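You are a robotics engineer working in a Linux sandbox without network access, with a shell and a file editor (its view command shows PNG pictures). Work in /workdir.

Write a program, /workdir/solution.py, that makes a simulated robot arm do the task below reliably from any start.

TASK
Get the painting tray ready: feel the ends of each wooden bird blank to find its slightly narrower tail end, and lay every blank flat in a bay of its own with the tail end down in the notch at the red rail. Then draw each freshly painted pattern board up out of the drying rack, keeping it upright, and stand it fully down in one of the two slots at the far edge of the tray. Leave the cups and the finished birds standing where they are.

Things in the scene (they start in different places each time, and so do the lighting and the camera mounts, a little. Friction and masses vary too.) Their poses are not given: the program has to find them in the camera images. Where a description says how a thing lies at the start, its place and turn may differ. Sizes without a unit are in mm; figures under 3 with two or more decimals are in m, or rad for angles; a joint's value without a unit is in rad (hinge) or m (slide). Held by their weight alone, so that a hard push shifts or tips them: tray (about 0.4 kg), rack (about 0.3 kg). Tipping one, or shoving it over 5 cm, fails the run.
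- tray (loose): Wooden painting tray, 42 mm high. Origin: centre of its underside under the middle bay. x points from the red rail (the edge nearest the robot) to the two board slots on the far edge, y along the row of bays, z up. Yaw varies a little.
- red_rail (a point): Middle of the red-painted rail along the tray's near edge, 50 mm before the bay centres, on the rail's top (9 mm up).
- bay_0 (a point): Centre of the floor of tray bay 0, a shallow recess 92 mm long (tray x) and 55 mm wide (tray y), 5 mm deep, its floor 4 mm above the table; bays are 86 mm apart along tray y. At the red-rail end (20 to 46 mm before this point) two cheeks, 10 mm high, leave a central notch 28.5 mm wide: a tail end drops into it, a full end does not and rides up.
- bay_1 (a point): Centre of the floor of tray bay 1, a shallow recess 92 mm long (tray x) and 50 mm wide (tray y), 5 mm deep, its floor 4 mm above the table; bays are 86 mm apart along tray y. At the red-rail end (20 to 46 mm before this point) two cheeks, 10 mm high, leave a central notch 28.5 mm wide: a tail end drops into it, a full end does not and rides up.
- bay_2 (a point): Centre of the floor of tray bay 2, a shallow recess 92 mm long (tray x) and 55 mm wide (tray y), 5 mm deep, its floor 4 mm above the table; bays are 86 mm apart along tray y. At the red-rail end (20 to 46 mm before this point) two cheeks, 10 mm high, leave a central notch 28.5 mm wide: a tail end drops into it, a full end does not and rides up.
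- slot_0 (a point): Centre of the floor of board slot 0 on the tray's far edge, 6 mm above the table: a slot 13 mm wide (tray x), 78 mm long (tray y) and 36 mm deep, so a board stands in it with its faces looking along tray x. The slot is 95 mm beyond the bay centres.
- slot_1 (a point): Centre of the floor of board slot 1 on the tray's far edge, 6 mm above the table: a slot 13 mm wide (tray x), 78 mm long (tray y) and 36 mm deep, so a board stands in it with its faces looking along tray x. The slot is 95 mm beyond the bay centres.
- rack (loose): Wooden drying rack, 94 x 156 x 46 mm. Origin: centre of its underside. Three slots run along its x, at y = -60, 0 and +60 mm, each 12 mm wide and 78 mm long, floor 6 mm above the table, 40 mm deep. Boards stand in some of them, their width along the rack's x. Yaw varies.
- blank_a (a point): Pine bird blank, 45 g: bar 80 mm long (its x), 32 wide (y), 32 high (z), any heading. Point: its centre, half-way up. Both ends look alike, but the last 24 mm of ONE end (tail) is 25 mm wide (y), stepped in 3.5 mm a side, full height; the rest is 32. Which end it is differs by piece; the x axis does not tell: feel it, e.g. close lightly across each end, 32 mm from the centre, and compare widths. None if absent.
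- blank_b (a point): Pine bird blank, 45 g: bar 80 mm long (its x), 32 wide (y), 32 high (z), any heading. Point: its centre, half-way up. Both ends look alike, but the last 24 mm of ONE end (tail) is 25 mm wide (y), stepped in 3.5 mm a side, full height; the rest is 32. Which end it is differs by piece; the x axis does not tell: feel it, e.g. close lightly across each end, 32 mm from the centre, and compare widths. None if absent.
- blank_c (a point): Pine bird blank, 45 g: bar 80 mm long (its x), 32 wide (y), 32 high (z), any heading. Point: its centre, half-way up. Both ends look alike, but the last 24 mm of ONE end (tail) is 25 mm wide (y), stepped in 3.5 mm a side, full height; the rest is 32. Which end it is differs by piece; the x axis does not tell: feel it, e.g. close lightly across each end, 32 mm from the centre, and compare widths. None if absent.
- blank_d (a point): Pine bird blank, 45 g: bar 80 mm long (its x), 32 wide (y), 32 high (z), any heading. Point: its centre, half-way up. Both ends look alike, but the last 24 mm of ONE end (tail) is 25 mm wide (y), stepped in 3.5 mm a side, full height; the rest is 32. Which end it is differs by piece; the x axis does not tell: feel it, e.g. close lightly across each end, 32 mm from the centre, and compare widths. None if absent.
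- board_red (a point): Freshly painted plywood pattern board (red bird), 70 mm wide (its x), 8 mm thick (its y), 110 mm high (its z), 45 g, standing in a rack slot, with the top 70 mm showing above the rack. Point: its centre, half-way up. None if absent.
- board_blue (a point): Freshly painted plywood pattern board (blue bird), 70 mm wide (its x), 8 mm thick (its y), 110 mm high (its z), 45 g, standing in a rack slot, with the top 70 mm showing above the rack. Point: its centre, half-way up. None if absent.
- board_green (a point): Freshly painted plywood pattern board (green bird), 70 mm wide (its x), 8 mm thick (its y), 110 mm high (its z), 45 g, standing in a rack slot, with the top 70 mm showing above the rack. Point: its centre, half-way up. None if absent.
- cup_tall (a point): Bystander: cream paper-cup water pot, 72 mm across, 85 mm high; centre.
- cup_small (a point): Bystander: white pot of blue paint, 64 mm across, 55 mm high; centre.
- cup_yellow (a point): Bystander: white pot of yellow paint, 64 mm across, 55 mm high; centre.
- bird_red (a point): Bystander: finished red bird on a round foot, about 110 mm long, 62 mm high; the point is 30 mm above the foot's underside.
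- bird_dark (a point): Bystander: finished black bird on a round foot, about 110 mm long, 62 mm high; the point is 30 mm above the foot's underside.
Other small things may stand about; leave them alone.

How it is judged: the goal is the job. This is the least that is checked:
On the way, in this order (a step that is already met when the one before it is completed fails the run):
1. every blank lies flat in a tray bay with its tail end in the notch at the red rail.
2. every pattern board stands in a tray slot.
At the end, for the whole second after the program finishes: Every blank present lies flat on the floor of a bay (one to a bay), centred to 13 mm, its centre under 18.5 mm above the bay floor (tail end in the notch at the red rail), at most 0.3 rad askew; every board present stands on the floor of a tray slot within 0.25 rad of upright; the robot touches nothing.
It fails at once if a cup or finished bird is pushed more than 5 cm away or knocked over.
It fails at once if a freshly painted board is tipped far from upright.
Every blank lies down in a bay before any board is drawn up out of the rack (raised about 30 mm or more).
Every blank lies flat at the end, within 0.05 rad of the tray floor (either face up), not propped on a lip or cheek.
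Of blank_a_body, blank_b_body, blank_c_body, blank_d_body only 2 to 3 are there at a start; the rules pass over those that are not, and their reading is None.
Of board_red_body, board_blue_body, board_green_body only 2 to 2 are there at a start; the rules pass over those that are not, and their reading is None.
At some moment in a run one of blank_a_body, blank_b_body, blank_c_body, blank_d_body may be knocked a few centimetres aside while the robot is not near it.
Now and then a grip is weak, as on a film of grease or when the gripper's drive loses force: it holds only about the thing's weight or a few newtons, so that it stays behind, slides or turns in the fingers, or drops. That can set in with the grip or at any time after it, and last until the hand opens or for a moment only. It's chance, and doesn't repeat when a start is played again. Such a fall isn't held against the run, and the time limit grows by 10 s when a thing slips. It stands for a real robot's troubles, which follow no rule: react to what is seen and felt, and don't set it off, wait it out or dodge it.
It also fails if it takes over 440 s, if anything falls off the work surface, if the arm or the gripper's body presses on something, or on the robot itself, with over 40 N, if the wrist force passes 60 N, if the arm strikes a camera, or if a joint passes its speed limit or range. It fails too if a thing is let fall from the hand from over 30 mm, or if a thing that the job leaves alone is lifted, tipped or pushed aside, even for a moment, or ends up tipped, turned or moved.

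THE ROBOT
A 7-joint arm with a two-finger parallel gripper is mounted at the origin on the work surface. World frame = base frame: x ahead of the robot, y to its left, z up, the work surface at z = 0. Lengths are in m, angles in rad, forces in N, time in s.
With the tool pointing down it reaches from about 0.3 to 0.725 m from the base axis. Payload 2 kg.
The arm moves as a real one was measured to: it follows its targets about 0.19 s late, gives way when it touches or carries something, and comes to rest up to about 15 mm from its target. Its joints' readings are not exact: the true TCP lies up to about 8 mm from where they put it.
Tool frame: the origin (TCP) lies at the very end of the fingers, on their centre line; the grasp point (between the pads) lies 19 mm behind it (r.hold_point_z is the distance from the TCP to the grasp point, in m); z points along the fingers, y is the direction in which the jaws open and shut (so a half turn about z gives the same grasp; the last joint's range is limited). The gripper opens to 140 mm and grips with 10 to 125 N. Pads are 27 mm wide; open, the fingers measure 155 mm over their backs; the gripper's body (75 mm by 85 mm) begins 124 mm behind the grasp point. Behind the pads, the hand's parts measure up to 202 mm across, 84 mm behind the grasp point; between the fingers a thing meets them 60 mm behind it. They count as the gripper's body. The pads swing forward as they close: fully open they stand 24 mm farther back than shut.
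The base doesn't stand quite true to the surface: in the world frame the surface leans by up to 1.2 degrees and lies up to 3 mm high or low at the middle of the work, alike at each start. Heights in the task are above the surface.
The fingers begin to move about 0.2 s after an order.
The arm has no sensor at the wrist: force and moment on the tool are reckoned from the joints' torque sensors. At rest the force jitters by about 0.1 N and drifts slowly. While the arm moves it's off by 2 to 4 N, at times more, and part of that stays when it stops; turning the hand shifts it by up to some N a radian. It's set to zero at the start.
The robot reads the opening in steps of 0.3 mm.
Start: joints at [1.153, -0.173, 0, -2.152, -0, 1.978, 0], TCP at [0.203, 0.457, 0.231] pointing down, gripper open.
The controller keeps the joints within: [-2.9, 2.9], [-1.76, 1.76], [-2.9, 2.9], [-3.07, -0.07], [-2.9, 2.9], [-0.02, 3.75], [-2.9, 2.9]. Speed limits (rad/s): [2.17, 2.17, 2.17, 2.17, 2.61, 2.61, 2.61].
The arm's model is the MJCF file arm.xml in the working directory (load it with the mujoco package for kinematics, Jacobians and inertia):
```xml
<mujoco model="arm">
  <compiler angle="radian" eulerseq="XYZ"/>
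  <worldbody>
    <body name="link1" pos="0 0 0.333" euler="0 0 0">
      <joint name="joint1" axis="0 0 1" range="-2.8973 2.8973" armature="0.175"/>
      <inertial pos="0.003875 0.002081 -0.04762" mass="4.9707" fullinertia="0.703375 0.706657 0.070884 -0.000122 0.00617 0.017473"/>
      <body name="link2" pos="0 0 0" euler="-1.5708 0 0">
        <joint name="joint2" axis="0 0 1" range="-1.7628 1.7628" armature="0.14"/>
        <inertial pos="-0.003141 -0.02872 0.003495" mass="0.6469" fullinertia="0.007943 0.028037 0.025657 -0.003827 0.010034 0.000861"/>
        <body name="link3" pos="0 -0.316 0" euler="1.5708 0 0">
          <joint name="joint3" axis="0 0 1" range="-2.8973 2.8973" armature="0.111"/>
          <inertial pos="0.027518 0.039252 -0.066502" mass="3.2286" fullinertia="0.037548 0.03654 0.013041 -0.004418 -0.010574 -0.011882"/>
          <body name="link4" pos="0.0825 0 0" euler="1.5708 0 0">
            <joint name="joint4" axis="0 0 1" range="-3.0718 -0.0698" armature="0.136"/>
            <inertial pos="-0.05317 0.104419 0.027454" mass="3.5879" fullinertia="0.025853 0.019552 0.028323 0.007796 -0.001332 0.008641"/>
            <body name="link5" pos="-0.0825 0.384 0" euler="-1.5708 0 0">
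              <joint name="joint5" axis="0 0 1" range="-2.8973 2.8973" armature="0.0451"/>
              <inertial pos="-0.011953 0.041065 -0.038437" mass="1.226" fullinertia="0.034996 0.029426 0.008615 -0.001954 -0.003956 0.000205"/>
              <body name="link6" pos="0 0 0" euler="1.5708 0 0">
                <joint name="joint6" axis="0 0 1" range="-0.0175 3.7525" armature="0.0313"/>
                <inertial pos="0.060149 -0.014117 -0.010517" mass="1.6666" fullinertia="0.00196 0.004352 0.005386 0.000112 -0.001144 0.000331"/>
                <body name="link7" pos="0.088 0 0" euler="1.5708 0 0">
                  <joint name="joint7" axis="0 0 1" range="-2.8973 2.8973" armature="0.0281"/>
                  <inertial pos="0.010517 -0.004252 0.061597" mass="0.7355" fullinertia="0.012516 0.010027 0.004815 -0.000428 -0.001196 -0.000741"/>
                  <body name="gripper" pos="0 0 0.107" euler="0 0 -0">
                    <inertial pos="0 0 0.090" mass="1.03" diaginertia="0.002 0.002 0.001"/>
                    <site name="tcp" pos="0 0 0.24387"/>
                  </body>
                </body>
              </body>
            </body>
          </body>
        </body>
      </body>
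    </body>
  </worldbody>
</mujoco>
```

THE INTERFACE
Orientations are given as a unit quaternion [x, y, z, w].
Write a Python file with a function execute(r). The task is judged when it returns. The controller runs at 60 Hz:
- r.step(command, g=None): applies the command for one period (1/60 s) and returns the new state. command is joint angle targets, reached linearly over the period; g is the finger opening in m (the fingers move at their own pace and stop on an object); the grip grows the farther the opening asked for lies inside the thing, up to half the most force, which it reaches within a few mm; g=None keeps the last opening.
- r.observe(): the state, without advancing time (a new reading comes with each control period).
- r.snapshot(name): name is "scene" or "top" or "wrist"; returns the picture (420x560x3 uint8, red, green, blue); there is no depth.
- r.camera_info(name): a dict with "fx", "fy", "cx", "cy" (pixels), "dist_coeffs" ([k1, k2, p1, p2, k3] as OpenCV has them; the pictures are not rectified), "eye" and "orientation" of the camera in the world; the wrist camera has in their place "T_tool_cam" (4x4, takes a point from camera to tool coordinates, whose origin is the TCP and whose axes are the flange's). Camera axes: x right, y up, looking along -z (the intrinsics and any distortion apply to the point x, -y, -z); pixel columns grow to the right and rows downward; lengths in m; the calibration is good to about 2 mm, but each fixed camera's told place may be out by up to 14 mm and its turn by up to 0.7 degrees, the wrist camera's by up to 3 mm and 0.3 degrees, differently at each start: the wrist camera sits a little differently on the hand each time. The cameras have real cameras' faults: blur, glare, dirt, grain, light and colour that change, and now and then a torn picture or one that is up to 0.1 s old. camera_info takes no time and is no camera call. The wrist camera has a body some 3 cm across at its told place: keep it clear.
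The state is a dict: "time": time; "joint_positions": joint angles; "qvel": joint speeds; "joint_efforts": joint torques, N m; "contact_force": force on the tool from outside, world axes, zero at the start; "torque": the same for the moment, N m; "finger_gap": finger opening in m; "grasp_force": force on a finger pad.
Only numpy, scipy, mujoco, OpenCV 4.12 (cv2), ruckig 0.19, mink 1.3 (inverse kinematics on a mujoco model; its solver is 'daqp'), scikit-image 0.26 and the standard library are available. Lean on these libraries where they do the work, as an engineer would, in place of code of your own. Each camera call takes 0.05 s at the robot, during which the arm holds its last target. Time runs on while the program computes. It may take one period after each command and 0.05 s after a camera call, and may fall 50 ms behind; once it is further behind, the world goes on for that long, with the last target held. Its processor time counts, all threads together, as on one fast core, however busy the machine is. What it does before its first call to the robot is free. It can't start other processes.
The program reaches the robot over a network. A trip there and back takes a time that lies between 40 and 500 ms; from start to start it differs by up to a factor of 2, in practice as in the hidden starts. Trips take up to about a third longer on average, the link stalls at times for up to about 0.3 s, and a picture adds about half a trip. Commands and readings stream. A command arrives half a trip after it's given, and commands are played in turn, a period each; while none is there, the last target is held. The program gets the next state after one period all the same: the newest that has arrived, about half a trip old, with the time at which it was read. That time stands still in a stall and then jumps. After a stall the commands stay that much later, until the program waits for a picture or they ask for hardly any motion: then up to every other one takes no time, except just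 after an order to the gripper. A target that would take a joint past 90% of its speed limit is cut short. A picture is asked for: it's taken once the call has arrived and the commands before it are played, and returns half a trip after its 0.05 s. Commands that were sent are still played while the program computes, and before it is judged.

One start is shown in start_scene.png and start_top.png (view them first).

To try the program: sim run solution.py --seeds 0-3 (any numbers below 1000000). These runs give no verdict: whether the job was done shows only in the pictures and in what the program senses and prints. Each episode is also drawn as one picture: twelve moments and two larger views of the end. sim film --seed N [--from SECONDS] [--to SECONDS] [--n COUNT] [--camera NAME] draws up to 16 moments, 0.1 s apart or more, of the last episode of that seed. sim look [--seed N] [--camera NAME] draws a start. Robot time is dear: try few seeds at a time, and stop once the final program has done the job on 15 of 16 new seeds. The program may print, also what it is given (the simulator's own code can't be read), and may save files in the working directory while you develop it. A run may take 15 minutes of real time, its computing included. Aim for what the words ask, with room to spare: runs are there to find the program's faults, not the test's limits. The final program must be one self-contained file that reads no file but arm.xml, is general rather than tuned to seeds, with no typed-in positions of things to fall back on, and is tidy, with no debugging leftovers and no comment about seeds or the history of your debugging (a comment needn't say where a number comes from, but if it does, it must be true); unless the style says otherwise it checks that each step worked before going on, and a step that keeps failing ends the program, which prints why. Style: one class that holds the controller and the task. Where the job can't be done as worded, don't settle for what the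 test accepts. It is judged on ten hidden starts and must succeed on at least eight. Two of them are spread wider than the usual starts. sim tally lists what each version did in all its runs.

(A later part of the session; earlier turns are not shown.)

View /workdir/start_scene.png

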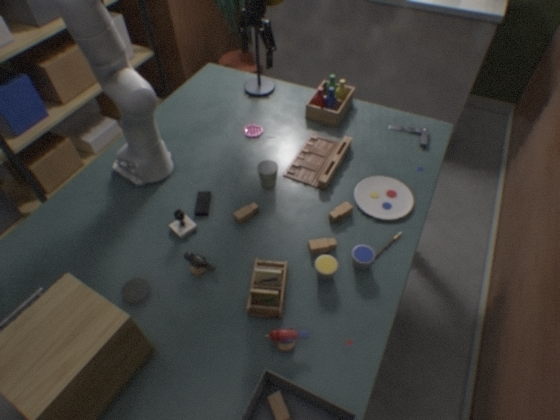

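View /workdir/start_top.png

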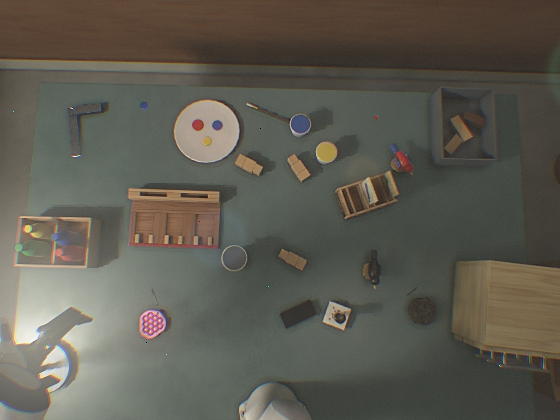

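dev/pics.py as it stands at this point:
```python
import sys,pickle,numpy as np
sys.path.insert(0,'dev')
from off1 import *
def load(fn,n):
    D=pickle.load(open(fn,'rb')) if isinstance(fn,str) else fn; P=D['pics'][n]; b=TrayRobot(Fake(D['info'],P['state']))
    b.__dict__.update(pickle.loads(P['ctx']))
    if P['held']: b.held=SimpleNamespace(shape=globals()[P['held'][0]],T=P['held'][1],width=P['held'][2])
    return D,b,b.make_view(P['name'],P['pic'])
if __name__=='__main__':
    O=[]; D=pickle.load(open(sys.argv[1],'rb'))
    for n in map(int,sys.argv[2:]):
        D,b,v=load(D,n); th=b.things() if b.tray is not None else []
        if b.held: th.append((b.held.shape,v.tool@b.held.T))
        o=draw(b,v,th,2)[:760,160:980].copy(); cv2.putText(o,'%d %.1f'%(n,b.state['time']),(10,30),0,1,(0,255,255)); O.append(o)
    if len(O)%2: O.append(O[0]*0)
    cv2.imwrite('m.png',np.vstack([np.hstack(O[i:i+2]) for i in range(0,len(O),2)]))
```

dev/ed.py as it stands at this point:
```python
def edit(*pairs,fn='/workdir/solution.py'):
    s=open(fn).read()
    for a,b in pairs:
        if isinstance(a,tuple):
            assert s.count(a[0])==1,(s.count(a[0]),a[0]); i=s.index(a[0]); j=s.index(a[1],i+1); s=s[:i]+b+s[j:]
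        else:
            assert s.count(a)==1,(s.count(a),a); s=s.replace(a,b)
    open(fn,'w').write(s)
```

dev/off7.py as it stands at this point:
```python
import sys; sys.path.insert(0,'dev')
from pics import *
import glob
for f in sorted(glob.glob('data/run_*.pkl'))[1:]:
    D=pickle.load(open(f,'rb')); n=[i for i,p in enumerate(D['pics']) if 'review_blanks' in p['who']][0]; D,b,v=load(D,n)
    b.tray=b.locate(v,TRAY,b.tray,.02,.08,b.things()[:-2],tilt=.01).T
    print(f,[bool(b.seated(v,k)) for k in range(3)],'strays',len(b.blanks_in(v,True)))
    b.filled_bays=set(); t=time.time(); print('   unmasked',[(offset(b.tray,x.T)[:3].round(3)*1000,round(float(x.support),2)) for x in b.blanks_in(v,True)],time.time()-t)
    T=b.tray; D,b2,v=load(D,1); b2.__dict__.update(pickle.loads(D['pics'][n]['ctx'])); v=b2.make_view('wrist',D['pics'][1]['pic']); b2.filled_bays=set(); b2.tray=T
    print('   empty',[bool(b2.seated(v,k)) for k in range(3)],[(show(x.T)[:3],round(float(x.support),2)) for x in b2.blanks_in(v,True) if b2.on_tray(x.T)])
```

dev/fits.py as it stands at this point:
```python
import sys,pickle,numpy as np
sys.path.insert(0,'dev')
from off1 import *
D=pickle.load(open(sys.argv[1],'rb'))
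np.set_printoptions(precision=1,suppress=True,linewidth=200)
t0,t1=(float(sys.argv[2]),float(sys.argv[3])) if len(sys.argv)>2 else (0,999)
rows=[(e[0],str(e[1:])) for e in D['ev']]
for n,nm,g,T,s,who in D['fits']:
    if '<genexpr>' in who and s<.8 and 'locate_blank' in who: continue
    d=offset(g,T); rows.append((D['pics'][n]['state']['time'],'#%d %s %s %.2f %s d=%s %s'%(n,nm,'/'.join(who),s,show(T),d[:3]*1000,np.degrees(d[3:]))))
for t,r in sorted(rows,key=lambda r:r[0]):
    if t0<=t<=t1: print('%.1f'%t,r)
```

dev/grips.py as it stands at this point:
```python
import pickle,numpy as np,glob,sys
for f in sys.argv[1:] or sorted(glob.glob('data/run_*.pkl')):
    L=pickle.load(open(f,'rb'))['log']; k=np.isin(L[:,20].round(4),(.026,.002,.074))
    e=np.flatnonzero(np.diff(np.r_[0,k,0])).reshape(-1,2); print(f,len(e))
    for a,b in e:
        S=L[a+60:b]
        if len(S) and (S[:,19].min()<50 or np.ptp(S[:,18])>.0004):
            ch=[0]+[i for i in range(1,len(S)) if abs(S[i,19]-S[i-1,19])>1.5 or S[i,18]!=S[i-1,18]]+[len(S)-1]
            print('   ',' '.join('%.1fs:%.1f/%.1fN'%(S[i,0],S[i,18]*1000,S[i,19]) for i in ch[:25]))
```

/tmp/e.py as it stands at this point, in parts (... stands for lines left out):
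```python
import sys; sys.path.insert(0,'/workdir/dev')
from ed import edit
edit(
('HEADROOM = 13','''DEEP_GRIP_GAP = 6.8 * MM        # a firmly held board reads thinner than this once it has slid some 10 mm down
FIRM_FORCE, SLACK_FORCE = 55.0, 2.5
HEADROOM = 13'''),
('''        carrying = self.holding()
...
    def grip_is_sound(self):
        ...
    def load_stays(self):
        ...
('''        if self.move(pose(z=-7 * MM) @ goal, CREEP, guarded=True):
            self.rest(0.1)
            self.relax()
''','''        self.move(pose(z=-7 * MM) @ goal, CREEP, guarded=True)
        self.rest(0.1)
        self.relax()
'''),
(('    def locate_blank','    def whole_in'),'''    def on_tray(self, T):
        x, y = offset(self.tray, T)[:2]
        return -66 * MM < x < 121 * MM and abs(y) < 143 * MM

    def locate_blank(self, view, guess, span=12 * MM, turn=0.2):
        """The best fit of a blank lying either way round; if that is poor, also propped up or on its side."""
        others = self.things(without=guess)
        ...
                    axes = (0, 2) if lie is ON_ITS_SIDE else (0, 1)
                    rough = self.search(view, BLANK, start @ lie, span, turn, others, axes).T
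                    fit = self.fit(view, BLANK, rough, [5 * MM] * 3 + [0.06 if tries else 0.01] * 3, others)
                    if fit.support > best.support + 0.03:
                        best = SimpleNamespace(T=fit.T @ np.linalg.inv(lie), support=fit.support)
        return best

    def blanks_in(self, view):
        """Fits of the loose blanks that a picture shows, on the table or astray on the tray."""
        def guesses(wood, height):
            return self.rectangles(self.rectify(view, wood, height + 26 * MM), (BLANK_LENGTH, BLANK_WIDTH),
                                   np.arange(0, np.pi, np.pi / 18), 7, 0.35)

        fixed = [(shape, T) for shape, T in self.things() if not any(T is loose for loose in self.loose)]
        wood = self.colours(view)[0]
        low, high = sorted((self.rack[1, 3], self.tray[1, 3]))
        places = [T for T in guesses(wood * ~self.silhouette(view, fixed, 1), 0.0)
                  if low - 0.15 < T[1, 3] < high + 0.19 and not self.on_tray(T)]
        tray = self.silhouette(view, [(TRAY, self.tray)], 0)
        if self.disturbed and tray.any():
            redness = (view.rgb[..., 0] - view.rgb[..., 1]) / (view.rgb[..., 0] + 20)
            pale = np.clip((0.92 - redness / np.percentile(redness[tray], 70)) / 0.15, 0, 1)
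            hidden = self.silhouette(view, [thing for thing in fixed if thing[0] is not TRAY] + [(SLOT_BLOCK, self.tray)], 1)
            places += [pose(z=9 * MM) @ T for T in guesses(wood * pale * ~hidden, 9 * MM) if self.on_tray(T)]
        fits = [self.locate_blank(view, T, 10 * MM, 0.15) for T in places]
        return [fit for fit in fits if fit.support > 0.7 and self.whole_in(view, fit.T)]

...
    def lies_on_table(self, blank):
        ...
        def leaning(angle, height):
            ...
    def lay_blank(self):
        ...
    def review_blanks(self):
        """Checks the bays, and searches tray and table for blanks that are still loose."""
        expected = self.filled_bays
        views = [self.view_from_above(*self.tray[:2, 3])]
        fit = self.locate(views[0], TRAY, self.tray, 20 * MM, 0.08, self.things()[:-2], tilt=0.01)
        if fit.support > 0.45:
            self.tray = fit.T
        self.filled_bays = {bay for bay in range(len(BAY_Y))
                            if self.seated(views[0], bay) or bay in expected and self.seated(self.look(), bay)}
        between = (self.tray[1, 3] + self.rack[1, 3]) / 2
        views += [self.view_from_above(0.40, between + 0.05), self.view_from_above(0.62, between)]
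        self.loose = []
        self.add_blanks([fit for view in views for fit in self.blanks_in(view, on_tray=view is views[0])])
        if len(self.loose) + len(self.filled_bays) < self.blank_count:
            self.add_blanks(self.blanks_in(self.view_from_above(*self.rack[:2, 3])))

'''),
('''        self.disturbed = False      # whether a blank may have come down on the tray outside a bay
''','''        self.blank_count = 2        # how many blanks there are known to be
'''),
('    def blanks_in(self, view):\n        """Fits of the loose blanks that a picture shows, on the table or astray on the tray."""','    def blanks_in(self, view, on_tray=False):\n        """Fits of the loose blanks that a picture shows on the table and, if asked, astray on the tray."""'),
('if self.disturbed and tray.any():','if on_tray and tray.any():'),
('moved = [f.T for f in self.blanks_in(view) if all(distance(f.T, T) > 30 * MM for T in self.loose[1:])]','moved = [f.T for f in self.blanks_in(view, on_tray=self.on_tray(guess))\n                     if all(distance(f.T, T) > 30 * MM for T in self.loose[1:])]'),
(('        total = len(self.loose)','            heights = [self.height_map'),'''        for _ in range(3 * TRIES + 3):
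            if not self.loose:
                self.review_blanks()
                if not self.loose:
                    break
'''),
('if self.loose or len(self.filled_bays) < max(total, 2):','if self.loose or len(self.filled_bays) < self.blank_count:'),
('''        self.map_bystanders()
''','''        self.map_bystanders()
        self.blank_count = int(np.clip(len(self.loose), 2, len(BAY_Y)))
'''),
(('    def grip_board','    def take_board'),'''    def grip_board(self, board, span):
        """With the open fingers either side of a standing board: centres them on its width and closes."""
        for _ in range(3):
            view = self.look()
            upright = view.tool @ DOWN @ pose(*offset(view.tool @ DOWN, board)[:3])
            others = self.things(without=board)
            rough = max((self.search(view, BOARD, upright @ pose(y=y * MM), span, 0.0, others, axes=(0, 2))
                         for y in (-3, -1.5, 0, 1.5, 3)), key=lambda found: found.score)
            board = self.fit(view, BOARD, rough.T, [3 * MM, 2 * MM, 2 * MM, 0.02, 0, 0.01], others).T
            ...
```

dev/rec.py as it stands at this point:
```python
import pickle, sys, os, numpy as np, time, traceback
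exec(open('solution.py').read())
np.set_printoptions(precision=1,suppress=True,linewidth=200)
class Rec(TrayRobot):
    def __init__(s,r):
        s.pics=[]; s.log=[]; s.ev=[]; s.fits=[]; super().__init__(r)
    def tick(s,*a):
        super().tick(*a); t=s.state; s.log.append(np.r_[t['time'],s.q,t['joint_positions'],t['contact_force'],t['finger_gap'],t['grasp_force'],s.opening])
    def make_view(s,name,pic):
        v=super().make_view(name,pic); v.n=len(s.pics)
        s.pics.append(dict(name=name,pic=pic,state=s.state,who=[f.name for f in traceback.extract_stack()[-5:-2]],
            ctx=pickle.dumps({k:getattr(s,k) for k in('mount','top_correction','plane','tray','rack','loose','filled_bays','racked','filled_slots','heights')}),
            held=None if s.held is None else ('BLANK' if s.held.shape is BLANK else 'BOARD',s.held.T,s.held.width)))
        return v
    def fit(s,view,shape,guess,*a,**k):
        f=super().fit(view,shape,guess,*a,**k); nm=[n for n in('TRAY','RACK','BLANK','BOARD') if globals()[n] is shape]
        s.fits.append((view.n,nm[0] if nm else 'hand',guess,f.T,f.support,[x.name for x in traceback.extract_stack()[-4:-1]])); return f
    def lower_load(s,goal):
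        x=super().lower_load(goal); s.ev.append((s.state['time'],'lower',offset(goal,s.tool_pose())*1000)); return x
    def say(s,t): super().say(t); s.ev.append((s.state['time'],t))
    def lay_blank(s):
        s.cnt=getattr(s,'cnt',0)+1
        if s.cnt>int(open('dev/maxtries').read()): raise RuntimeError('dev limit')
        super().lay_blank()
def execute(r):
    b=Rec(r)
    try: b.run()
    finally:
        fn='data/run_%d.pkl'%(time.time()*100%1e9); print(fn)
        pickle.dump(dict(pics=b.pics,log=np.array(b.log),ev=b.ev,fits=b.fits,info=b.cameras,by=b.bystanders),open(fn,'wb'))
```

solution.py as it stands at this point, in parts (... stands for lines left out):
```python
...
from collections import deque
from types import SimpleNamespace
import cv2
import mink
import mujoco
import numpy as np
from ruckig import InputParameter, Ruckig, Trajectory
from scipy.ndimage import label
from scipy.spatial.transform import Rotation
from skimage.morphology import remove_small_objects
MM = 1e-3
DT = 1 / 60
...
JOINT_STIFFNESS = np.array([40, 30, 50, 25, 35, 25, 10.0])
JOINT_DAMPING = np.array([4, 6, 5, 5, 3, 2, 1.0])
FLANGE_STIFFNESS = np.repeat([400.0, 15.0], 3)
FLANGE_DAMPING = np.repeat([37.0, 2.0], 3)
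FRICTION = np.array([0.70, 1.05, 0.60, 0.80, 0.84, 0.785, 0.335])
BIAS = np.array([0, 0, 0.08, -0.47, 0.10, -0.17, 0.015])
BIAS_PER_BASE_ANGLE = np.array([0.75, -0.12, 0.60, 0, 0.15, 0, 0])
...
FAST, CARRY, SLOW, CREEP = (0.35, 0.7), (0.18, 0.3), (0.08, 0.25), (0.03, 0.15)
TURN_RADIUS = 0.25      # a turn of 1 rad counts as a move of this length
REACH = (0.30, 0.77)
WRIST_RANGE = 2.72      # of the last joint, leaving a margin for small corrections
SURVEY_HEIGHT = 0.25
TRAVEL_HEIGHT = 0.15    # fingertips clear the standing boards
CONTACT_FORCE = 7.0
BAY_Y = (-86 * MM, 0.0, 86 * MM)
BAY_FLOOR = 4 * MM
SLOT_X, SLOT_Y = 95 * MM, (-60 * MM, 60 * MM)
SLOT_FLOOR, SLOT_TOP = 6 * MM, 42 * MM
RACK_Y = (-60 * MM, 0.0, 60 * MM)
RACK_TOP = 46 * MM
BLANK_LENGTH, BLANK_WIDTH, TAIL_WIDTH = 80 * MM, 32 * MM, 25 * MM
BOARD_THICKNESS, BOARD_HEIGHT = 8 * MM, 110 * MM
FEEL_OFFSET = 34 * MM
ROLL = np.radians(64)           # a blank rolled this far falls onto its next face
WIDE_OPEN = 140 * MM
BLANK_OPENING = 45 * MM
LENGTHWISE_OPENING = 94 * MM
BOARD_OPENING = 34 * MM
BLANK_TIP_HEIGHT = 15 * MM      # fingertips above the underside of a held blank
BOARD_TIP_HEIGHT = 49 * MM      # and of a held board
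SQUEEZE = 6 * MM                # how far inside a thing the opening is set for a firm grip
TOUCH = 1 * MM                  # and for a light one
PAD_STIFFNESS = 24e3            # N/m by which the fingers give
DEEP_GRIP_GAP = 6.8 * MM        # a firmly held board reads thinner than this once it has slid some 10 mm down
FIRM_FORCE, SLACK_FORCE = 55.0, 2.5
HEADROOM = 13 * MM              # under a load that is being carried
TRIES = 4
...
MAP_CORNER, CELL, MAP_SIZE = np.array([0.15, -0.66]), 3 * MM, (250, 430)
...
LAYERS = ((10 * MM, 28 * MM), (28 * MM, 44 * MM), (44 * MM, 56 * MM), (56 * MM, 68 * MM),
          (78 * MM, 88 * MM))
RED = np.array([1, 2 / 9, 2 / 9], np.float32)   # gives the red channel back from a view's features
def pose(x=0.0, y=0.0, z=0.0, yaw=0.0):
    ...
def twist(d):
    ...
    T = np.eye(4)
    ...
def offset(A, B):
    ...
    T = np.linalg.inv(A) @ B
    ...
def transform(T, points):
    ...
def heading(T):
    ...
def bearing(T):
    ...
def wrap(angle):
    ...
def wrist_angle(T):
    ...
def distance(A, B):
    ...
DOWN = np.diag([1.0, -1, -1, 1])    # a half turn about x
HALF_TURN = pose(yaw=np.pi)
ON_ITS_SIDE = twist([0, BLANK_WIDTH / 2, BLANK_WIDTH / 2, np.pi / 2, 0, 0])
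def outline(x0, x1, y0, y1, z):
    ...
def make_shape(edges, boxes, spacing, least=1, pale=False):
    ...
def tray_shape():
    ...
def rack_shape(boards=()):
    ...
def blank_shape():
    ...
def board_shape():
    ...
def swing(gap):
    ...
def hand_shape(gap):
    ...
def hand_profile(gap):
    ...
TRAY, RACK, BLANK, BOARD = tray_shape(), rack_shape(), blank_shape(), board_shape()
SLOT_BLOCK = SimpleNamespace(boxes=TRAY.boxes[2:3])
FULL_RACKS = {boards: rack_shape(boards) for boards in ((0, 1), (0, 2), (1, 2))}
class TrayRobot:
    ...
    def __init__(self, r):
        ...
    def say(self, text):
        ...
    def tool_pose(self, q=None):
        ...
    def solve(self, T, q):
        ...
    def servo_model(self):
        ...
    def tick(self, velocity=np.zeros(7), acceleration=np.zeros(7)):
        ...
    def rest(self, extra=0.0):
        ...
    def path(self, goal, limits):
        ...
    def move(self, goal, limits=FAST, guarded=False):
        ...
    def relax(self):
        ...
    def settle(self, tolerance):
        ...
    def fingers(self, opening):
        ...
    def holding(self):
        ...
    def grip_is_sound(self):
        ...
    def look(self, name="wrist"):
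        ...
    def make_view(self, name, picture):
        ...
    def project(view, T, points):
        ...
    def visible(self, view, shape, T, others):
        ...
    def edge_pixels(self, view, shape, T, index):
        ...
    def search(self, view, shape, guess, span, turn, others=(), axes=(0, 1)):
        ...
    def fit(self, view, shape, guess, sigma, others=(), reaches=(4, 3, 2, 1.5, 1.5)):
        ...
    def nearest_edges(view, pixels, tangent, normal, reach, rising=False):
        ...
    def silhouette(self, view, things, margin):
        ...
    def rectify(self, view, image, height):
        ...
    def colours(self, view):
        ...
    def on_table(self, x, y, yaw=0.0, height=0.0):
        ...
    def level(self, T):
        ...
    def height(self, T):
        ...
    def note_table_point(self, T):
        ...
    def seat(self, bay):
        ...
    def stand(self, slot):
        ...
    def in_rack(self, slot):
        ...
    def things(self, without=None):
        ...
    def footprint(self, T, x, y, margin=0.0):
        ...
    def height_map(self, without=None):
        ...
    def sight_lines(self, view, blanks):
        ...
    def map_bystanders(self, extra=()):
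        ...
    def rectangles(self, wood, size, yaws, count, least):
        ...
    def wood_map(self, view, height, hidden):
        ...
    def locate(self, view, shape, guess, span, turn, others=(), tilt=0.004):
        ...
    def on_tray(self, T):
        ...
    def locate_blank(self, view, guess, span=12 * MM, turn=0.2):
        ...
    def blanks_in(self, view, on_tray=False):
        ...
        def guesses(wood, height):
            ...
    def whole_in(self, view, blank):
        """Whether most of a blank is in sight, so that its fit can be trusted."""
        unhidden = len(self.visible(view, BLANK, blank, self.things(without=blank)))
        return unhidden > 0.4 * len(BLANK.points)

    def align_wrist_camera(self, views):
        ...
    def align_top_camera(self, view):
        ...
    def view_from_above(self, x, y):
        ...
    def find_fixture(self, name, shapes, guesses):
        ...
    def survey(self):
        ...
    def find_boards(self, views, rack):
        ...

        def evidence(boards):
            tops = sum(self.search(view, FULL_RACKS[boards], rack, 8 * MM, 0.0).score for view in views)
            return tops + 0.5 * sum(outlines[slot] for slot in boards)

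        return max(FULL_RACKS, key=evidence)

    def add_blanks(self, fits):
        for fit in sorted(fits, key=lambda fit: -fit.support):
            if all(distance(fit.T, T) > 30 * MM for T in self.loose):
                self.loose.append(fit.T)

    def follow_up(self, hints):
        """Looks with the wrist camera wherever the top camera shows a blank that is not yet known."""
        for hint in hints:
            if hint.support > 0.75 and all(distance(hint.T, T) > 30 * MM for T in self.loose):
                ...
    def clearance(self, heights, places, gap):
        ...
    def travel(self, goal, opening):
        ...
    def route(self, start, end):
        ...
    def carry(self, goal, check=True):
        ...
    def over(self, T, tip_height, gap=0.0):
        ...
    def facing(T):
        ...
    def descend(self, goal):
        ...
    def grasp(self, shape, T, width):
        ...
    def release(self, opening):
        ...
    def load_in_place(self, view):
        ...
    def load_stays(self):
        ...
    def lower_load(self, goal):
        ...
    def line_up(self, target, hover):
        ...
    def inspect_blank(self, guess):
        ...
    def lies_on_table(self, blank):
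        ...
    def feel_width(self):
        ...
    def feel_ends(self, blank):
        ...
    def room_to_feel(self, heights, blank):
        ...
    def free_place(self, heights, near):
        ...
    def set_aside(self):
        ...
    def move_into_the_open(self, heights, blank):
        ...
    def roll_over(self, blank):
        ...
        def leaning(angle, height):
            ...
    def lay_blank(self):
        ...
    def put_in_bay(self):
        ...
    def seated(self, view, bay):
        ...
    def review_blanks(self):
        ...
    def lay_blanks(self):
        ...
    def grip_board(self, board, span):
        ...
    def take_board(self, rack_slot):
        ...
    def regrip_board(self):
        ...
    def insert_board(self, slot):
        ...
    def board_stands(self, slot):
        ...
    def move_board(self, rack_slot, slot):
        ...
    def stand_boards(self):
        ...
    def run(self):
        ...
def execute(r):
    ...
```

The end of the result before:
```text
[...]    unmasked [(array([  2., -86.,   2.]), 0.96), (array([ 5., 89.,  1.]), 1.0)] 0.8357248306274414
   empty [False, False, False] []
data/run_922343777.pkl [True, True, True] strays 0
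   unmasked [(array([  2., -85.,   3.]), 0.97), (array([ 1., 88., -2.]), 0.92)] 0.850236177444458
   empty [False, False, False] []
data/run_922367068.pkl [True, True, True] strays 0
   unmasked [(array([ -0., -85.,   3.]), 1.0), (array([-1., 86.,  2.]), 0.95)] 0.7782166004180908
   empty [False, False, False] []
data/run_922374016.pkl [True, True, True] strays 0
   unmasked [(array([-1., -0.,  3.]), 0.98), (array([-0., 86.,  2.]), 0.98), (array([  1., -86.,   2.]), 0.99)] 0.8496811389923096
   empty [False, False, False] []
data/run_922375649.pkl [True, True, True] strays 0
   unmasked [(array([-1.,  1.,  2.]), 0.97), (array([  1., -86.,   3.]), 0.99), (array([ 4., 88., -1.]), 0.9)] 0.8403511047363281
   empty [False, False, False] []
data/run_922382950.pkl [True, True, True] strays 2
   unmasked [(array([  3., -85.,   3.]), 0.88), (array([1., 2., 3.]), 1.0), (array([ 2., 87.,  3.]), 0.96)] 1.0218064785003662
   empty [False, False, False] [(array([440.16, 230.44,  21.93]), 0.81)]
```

```bash
cd /workdir; cat > dev/off8.py <<'E'
import sys; sys.path.insert(0,'dev')
from pics import *
import glob
O=[]
for f in [sorted(glob.glob('data/run_*.pkl'))[k] for k in(1,2,3,6)]:
    D=pickle.load(open(f,'rb')); n=[i for i,p in enumerate(D['pics']) if 'review_blanks' in p['who']][0]; D,b,v=load(D,n)
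    b.tray=b.locate(v,TRAY,b.tray,.02,.08,b.things()[:-2],tilt=.01).T
    if '950' not in f: b.filled_bays=set()
    R=b.rectangles; M=[]
    def rr(w,*a): M.append(w); x=R(w,*a); print(f,[(offset(b.tray,T)[[0,1,5]]*[1000,1000,57]).round() for T in x]); return x
    b.rectangles=rr; F=b.blanks_in(v,True); print([(offset(b.tray,x.T)*1000,x.support) for x in F])
    i,j=((b.tray[:2,3]-MAP_CORNER)/CELL).astype(int)
    O.append(np.vstack([cv2.cvtColor(cv2.resize((M[1][i-35:i+45,j-55:j+55]*255).astype('u1'),(480,350)),cv2.COLOR_GRAY2BGR),draw(b,v,[(BLANK,x.T) for x in F],2)[100:480,300:780]]))
cv2.imwrite('m.png',np.hstack(O))
E
python dev/off8.py
```

View /workdir/m.png

```text
data/run_922291365.pkl [array([-20., 322.,  91.]), array([106., 335.,  91.]), array([  5., 288.,  -8.]), array([ 65., 280.,  -8.]), array([302., -51.,  22.]), array([ 80., 305.,  91.]), array([ 243., -395.,   -8.])]
data/run_922291365.pkl [array([ -0., -87.,   2.]), array([-0., -2.,  2.]), array([-0., 83.,  2.]), array([  2., 289.,  -8.]), array([ 65., 283.,  -8.]), array([-21., 319.,  81.]), array([ 92., 303.,  81.])]
[(array([  1.57, -86.36,   1.65,   4.51,  11.77,  17.84]), np.float32(0.95693594)), (array([   4.5 ,   89.37,    1.39,  109.41, -119.82,   30.35]), np.float32(1.0))]
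data/run_922343777.pkl [array([-63., 265.,  97.]), array([-50., 218., 107.]), array([ 68., 280., 107.]), array([-18., 202.,   8.]), array([ 50., 217.,  18.]), array([ -52., -188.,    8.]), array([352., -45., 167.])]
data/run_922343777.pkl [array([  3., -80., 177.]), array([  1.,  -2., 177.]), array([-2., 83.,  8.]), array([ 56., 215.,  28.]), array([-53., 218.,  97.]), array([ -53., -185.,    8.]), array([352., -45.,   8.])]
[(array([  2.42, -84.6 ,   3.21,  -8.09,  24.2 ,  12.54]), np.float32(0.96781695)), (array([ 1.23, 87.76, -1.58,  9.63,  6.28, 30.4 ]), np.float32(0.92192894))]
data/run_922367068.pkl [array([-59., 211.,  93.]), array([-65., 259.,  93.]), array([ 61., 258., 103.]), array([-31., 189.,   3.]), array([ 32., 193.,   3.]), array([325., -90.,   3.]), array([ 45., 218., 103.])]
data/run_922367068.pkl [array([  5.,  -4., 173.]), array([  0., -80., 173.]), array([-1., 86.,  3.]), array([-31., 186.,   3.]), array([ 32., 190.,   3.]), array([-62., 211.,  93.]), array([ 55., 254.,  53.])]
[(array([ -0.23, -85.21,   2.82,  -3.78,  19.51,  28.31]), np.float32(1.0)), (array([-0.56, 86.41,  1.79, -3.78, 19.55, 11.97]), np.float32(0.9478261))]
data/run_922382950.pkl [array([ 21., 328.,  97.]), array([-55., 239.,   8.]), array([  4., 250.,   8.]), array([-56., 269.,  97.]), array([-82., 262.,  97.]), array([ 28., 277.,  87.]), array([ 364., -161.,   48.])]
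data/run_922382950.pkl [array([ -8.,  30., 177.]), array([-54., 236.,   8.]), array([ -6., -48.,   8.]), array([  4., 250.,   8.]), array([ 28., 277.,  87.]), array([ 33., 330.,  97.]), array([ 30., 111., 177.])]
[(array([   -5.1 ,    31.05,    13.77,   -83.96,  -107.35, -3135.75]), np.float32(0.73295444)), (array([ -6.17, -39.57,  16.  , -52.35,  82.6 , -26.26]), np.float32(0.86084515))]
```

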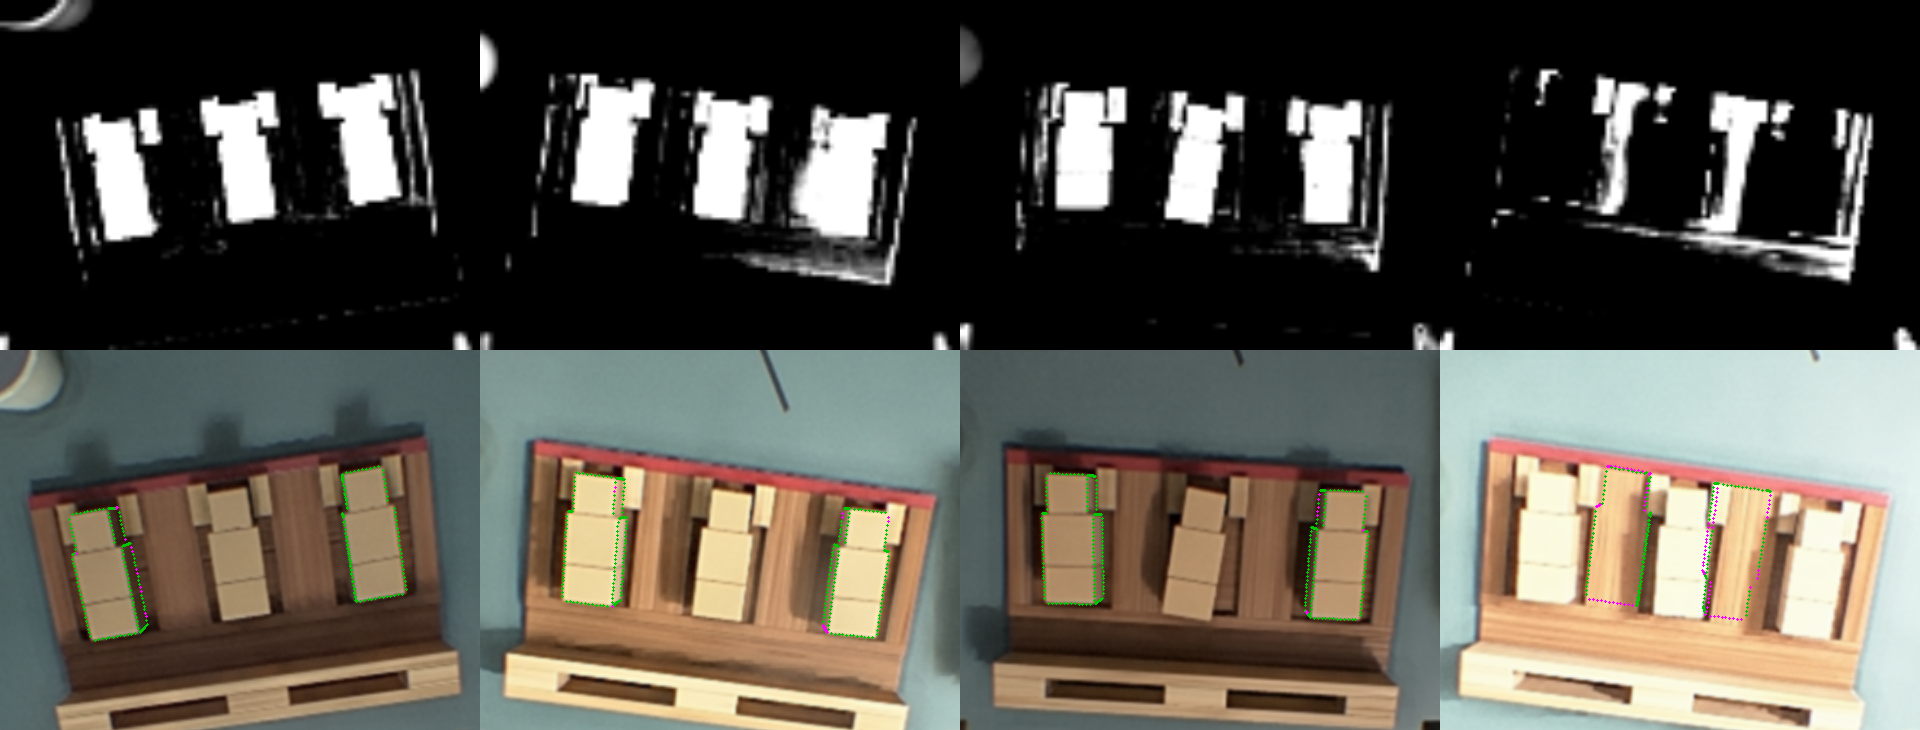

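```bash
cd /workdir; cat > /tmp/e.py <<'E'
import sys; sys.path.insert(0,'/workdir/dev')
from ed import edit
edit(
('''        unhidden = len(self.visible(view, BLANK, blank, self.things(without=blank)))
        return unhidden > 0.4 * len(BLANK.points)''','''        top = BLANK.points[:, 2] > BLANK_WIDTH - 0.1 * MM
        return top[self.visible(view, BLANK, blank, self.things(without=blank))].sum() > 0.7 * top.sum()'''),
("Whether most of a blank is in sight","Whether most of a blank's top is in sight"),
(('    def blanks_in','    def whole_in'),'''    def blanks_in(self, view, on_tray=False):
        """Fits of the loose blanks that a picture shows on the table or, if asked, astray on the tray."""
        fixed = [(shape, T) for shape, T in self.things() if not any(T is loose for loose in self.loose)]
        wood, floor = self.colours(view)[0], 0.0
        if on_tray:     # blanks are paler than the tray's floor
            redness = (view.rgb[..., 0] - view.rgb[..., 1]) / (view.rgb[..., 0] + 20)
            usual = np.percentile(redness[self.silhouette(view, [(TRAY, self.tray)], 0)], 70)
            wood, floor = wood * np.clip((0.92 - redness / usual) / 0.15, 0, 1), 9 * MM
            fixed = [(SLOT_BLOCK if shape is TRAY else shape, T) for shape, T in fixed]
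        wood = self.rectify(view, wood * ~self.silhouette(view, fixed, 1), floor + 26 * MM)
        low, high = sorted((self.rack[1, 3], self.tray[1, 3]))
        guesses = self.rectangles(wood, (BLANK_LENGTH, BLANK_WIDTH), np.arange(0, np.pi, np.pi / 18), 9, 0.35)
        fits = [self.locate_blank(view, pose(z=floor) @ T, 10 * MM, 0.15) for T in guesses
                if low - 0.15 < T[1, 3] < high + 0.19 and self.on_tray(T) == on_tray]
        return [fit for fit in fits if fit.support > 0.7 and self.whole_in(view, fit.T)]

'''),
('''    def add_blanks(self, fits):
        for fit in sorted(fits, key=lambda fit: -fit.support):
            if all(distance(fit.T, T) > 30 * MM for T in self.loose):
''','''    def add_blanks(self, fits, total=len(BAY_Y)):
        """Notes the best fits as loose blanks, until there are so many blanks in all."""
        for fit in sorted(fits, key=lambda fit: -fit.support):
            if len(self.loose) + len(self.filled_bays) < total and all(distance(fit.T, T) > 30 * MM for T in self.loose):
'''),
('''        self.add_blanks([fit for view in views for fit in self.blanks_in(view, on_tray=view is views[0])])
        if len(self.loose) + len(self.filled_bays) < self.blank_count:
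            self.add_blanks(self.blanks_in(self.view_from_above(*self.rack[:2, 3])))
''','''        self.add_blanks([fit for view in views for fit in self.blanks_in(view)])
        if len(self.loose) + len(self.filled_bays) < self.blank_count:
            beyond = self.view_from_above(*self.rack[:2, 3])
            self.add_blanks(self.blanks_in(views[0], on_tray=True) + self.blanks_in(beyond), self.blank_count)
'''),
)
E
python /tmp/e.py; python dev/off7.py
cat > dev/inj.py <<'E'
exec(open('dev/rec.py').read().split('def execute')[0])
class Inj(Rec):
    """Loosens the grip on purpose, to exercise the recovery code."""
    plan=None; n=0; loose_until=-1; armed=None
    def grasp(s,shape,T,width):
        ok=super().grasp(shape,T,width)
        if ok:
            key=('B' if shape is BLANK else 'D'); s.cnts=getattr(s,'cnts',{}); s.cnts[key]=s.cnts.get(key,0)+1
            s.armed=s.plan.get(key+str(s.cnts[key])); s.t0=s.state['time']
        return ok
    def release(s,o): s.armed=None; s.loose_until=-1; super().release(o)
    def tick(s,*a):
        keep=s.opening
        if s.armed and s.held is not None and s.armed[0](s):
            s.loose_until=s.state['time']+s.armed[1]; s.armed=None; s.say('INJECT')
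        if s.held is not None and s.state['time']<s.loose_until: s.opening=s.held.width+.0006
        super().tick(*a); s.opening=keep
def ypos(s): return s.tool_pose(s.q)[1,3]
def run(r,plan,cls=Inj):
    b=cls(r); b.plan=plan
    try: b.run()
    finally:
        fn='data/inj_%d.pkl'%(time.time()*100%1e9); print(fn)
        pickle.dump(dict(pics=b.pics,log=np.array(b.log),ev=b.ev,fits=b.fits,info=b.cameras,by=b.bystanders),open(fn,'wb'))
E
cat > dev/inj1.py <<'E'
exec(open('dev/inj.py').read())
def execute(r):
    run(r,{'B1':(lambda s:ypos(s)>s.tray[1,3]-.04,.5),
           'D1':(lambda s:s.state['time']>s.t0+1.,.5),'D2':(lambda s:ypos(s)>0,.5),'D4':(lambda s:ypos(s)>s.tray[1,3]-.11,.5)})
E
cat > dev/inj2.py <<'E'
exec(open('dev/inj.py').read())
class Roll(Inj):
    def lay_blanks(s):
        if not getattr(s,'rolled',0):
            s.rolled=1
            for k in range(2):
                b=s.inspect_blank(s.loose[0]); far=distance(s.free_place(s.height_map(without=b),b),b)>.015
                s.say('DEV roll %s'%far); s.roll_over(b)
                if not far: break
        super().lay_blanks()
def execute(r):
    run(r,{'D1':(lambda s:ypos(s)>s.tray[1,3],.5),'D3':(lambda s:ypos(s)>-.1,99)},Roll)
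E
echo 9 > dev/maxtries; (sim run dev/inj1.py --seeds 3 > /tmp/o1 2>&1 &  sim run dev/inj2.py --seeds 15 > /tmp/o2 2>&1; wait); cat /tmp/o1 /tmp/o2
```

```text
data/run_922291365.pkl [True, True, True] strays 0
   unmasked [(array([  2., -86.,   2.]), 0.96), (array([ 5., -1.,  0.]), 1.0), (array([ 5., 89.,  1.]), 1.0)] 0.6226506233215332
   empty [False, False, False] []
data/run_922343777.pkl [True, True, True] strays 0
   unmasked [(array([  2., -85.,   3.]), 0.97), (array([ 6., -1.,  2.]), 1.0), (array([ 1., 88., -2.]), 0.92)] 0.6515426635742188
   empty [False, False, False] []
data/run_922367068.pkl [True, True, True] strays 0
   unmasked [(array([ 8., -5.,  3.]), 1.0), (array([ -0., -85.,   3.]), 1.0), (array([-1., 86.,  2.]), 0.95)] 0.6481573581695557
   empty [False, False, False] []
data/run_922374016.pkl [True, True, True] strays 0
   unmasked [(array([-1., -0.,  3.]), 0.98), (array([-0., 86.,  2.]), 0.98), (array([  1., -86.,   2.]), 0.99)] 0.6910824775695801
   empty [False, False, False] []
data/run_922375649.pkl [True, True, True] strays 0
   unmasked [(array([-1.,  1.,  2.]), 0.97), (array([  1., -86.,   3.]), 0.99), (array([ 4., 88., -1.]), 0.9)] 0.8352518081665039
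   empty [False, False, False] []
data/run_922382950.pkl [True, True, True] strays 2
   unmasked [(array([  3., -85.,   3.]), 0.88), (array([1., 2., 3.]), 1.0), (array([ 2., 87.,  3.]), 0.96)] 0.9563217163085938
   empty [False, False, False] [(array([440.16, 230.44,  21.93]), 0.81), (array([451.99, 308.8 ,  18.32]), 0.83)]
seed 3: ran (288.72 s, 9.84 s of it while the program computed)
  peaks (forces smoothed over 0.04 s; joint_speed as a share of its limit): {'wrist_N': 14.82, 'joint_speed': 0.55}
  printed:
      12.4 s  found the tray, the rack with boards in slots [1, 2], and 2 blanks
      29.1 s  the ends feel 25.3 and 32.1 mm wide
      39.2 s  INJECT
      40.9 s  the blank has slipped from the fingers
      59.0 s  this blank cannot be felt where it lies; moving it into the open
      91.1 s  the ends feel 25.2 and 32.0 mm wide
     108.7 s  laid a blank in bay 2
     113.0 s  this blank cannot be felt where it lies; moving it into the open
     152.2 s  the ends feel 24.9 and 32.1 mm wide
     172.4 s  laid a blank in bay 1
     193.1 s  INJECT
     194.5 s  the board is slipping in the fingers; taking it again
     207.6 s  INJECT
     209.1 s  the board is slipping in the fingers; taking it again
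     233.4 s  stood a board in slot 1
     253.8 s  INJECT
     255.2 s  the board is slipping in the fingers; taking it again
     277.7 s  stood a board in slot 0
     286.4 s  the tray is ready
    data/inj_922444237.pkl
seed 3 drawn, picture: /workdir/pics/film_13_3.png
1 run
seed 15: ran (274.36 s, 7.07 s of it while the program computed)
  peaks (forces smoothed over 0.04 s; joint_speed as a share of its limit): {'wrist_N': 13.29, 'joint_speed': 0.55}
  printed:
      13.1 s  found the tray, the rack with boards in slots [1, 2], and 2 blanks
      18.1 s  DEV roll False
      58.0 s  the ends feel 32.1 and 32.1 mm wide
      58.0 s  the blank lies on its side
      98.4 s  the ends feel 24.9 and 32.1 mm wide
     115.1 s  laid a blank in bay 2
     132.2 s  the ends feel 24.9 and 32.1 mm wide
     151.3 s  laid a blank in bay 1
     181.1 s  INJECT
     182.3 s  the board is slipping in the fingers; taking it again
     210.2 s  stood a board in slot 1
     240.1 s  the board stopped 34 mm above the slot's floor
     245.6 s  the board stopped 30 mm above the slot's floor
     252.3 s  the board stopped 34 mm above the slot's floor
     262.9 s  stood a board in slot 0
     271.9 s  the tray is ready
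    data/inj_922441433.pkl
seed 15 drawn, picture: /workdir/pics/film_12_15.png
1 run
```

```bash
cd /workdir; python dev/fits.py data/inj_922441433.pkl 160 265 | cut -c1-190; python dev/grips.py data/inj_922441433.pkl;  python dev/fits.py data/inj_922444237.pkl 108 142 | cut -c1-190
```

View /workdir/pics/film_13_3.png

```text
164.5 #20 hand move_board/take_board/locate 0.78 [ 483.1 -387.9    0.5  -16.4    0.1    0.1] d=[-0.2 -0.5  0.7] [-0.2 -0.   0.1]
170.1 #21 BOARD move_board/take_board/grip_board 0.83 [ 496.9 -327.2    6.5  -16.7    0.2    0.4] d=[ 0.5 -0.9 -1.6] [-0.3  0.  -0.4]
181.1 ('INJECT',)
182.3 ('the board is slipping in the fingers; taking it again',)
185.3 ('lower', array([  3. ,  -0.2, -12.9,  -0.8,   5.8,  -2.9]))
189.2 #22 BOARD move_board/regrip_board/grip_board 0.53 [637.2 321.9  38.3  80.3  -1.4   0.6] d=[-0.1 -1.2 -0.6] [-1.6 -0.   0.3]
192.8 #23 BOARD move_board/regrip_board/grip_board 0.84 [638.6 321.8  24.8  80.9  -2.3   0.4] d=[ 0.  -2.6 -0. ] [-2.4  0.   1. ]
196.4 #24 BOARD move_board/regrip_board/grip_board 0.77 [638.5 326.   11.2  80.   -1.9   0.5] d=[-0.3 -1.9  0.3] [-2.   0.   0.1]
201.4 #25 TRAY insert_board/line_up/locate 0.97 [537.4 277.9   6.   -8.6  -1.7   0.8] d=[-0.5 -0.5 -1. ] [ 0.5 -0.1  0.2]
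203.0 #26 TRAY insert_board/line_up/locate 0.95 [537.4 277.9   5.9  -8.6  -1.7   0.8] d=[ 0.  0. -0.] [ 0. -0.  0.]
206.6 ('lower', array([ 0. ,  0.2,  4.6, -1.1,  2.1,  1.2]))
210.2 ('stood a board in slot 1',)
210.2 #27 BOARD stand_boards/move_board/board_stands 1.00 [640.7 321.9  12.6  80.4  -1.8   0.6] d=[ 1.1 -0.7 -3.1] [-0.1  0.2 -0.9]
214.2 #28 hand move_board/take_board/locate 0.90 [ 482.  -388.8   -0.6  -16.4    0.1   -0.1] d=[ 1.2 -1.1 -1.1] [-0.2 -0.  -0.1]
219.9 #29 BOARD move_board/take_board/grip_board 0.87 [ 479.1 -385.1    4.5  -16.6    0.2    0.4] d=[ 0.5 -0.3 -0.9] [-0.2  0.  -0.2]
233.8 #30 TRAY insert_board/line_up/locate 0.91 [535.9 275.1   6.   -8.7  -1.4   0.7] d=[0.8 0.6 0.1] [-0.2  0.3 -0.1]
236.7 #31 TRAY insert_board/line_up/locate 0.89 [535.9 275.2   6.2  -8.6  -1.4   0.6] d=[0.  0.2 0.2] [-0.1 -0.   0.1]
240.1 ('lower', array([ -0.6,  -0.4, -34.1,   3.9,  -2.2,   0.9]))
240.1 ("the board stopped 34 mm above the slot's floor",)
241.9 #32 TRAY insert_board/line_up/locate 0.91 [536.  275.1   6.4  -8.6  -1.5   0.6] d=[ 0.1 -0.1  0.2] [-0.  -0.1  0. ]
245.6 ('lower', array([ -1.9,  -2. , -29.9,   9.2,  -6.2,   0.4]))
245.6 ("the board stopped 30 mm above the slot's floor",)
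247.5 #33 TRAY insert_board/line_up/locate 0.90 [536.  274.4   6.2  -8.8  -1.5   0.5] d=[ 0.2 -0.7 -0.2] [-0.1  0.  -0.1]
249.2 #34 TRAY insert_board/line_up/locate 0.90 [536.  274.3   6.2  -8.8  -1.5   0.5] d=[ 0.  -0.1  0. ] [-0.  0. -0.]
252.3 ('lower', array([ -0.7,  -0.1, -34. ,   1.7,  -1.8,   0.6]))
252.3 ("the board stopped 34 mm above the slot's floor",)
254.1 #35 TRAY insert_board/line_up/locate 0.90 [536.  274.3   6.2  -8.8  -1.5   0.5] d=[-0.  0. -0.] [ 0.  0. -0.]
255.8 #36 TRAY insert_board/line_up/locate 0.89 [535.9 274.5   5.9  -8.8  -1.3   0.4] d=[-0.1  0.1 -0.3] [-0.1  0.2  0. ]
259.4 ('lower', array([-0.2, -0.7,  0. ,  2.6, -2. , -0.3]))
262.9 ('stood a board in slot 0',)
262.9 #37 BOARD stand_boards/move_board/board_stands 0.77 [ 622.1  199.5   10.4 -100.    -2.8    0.2] d=[ 0.9  1.6 -2.9] [ 1.5  0.  -1.2]
data/inj_922441433.pkl 10
108.7 ('laid a blank in bay 2',)
113.0 ('this blank cannot be felt where it lies; moving it into the open',)
113.0 #20 BLANK locate_blank/<genexpr>/locate 0.88 [ 680.1  136.9    4.4 -165.6    0.5    0.6] d=[ 0.6 -0.4  1.8] [-0.   0.1 -0.9]
115.2 #21 BLANK lay_blank/move_into_the_open/locate 0.83 [ 679.9  136.9    5.  -165.6    0.4    0.6] d=[ 0.2 -0.1  0.6] [0.  0.1 0.1]
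133.5 ('lower', array([ 0.5, -0. ,  3.5,  0.5,  1.4, -0.8]))
139.6 #22 BLANK locate_blank/<genexpr>/locate 0.94 [623.8  86.5   0.8 136.9  -0.1   0.5] d=[-0.2  0.5 -1.7] [ 0.   0.  -0.2]
```

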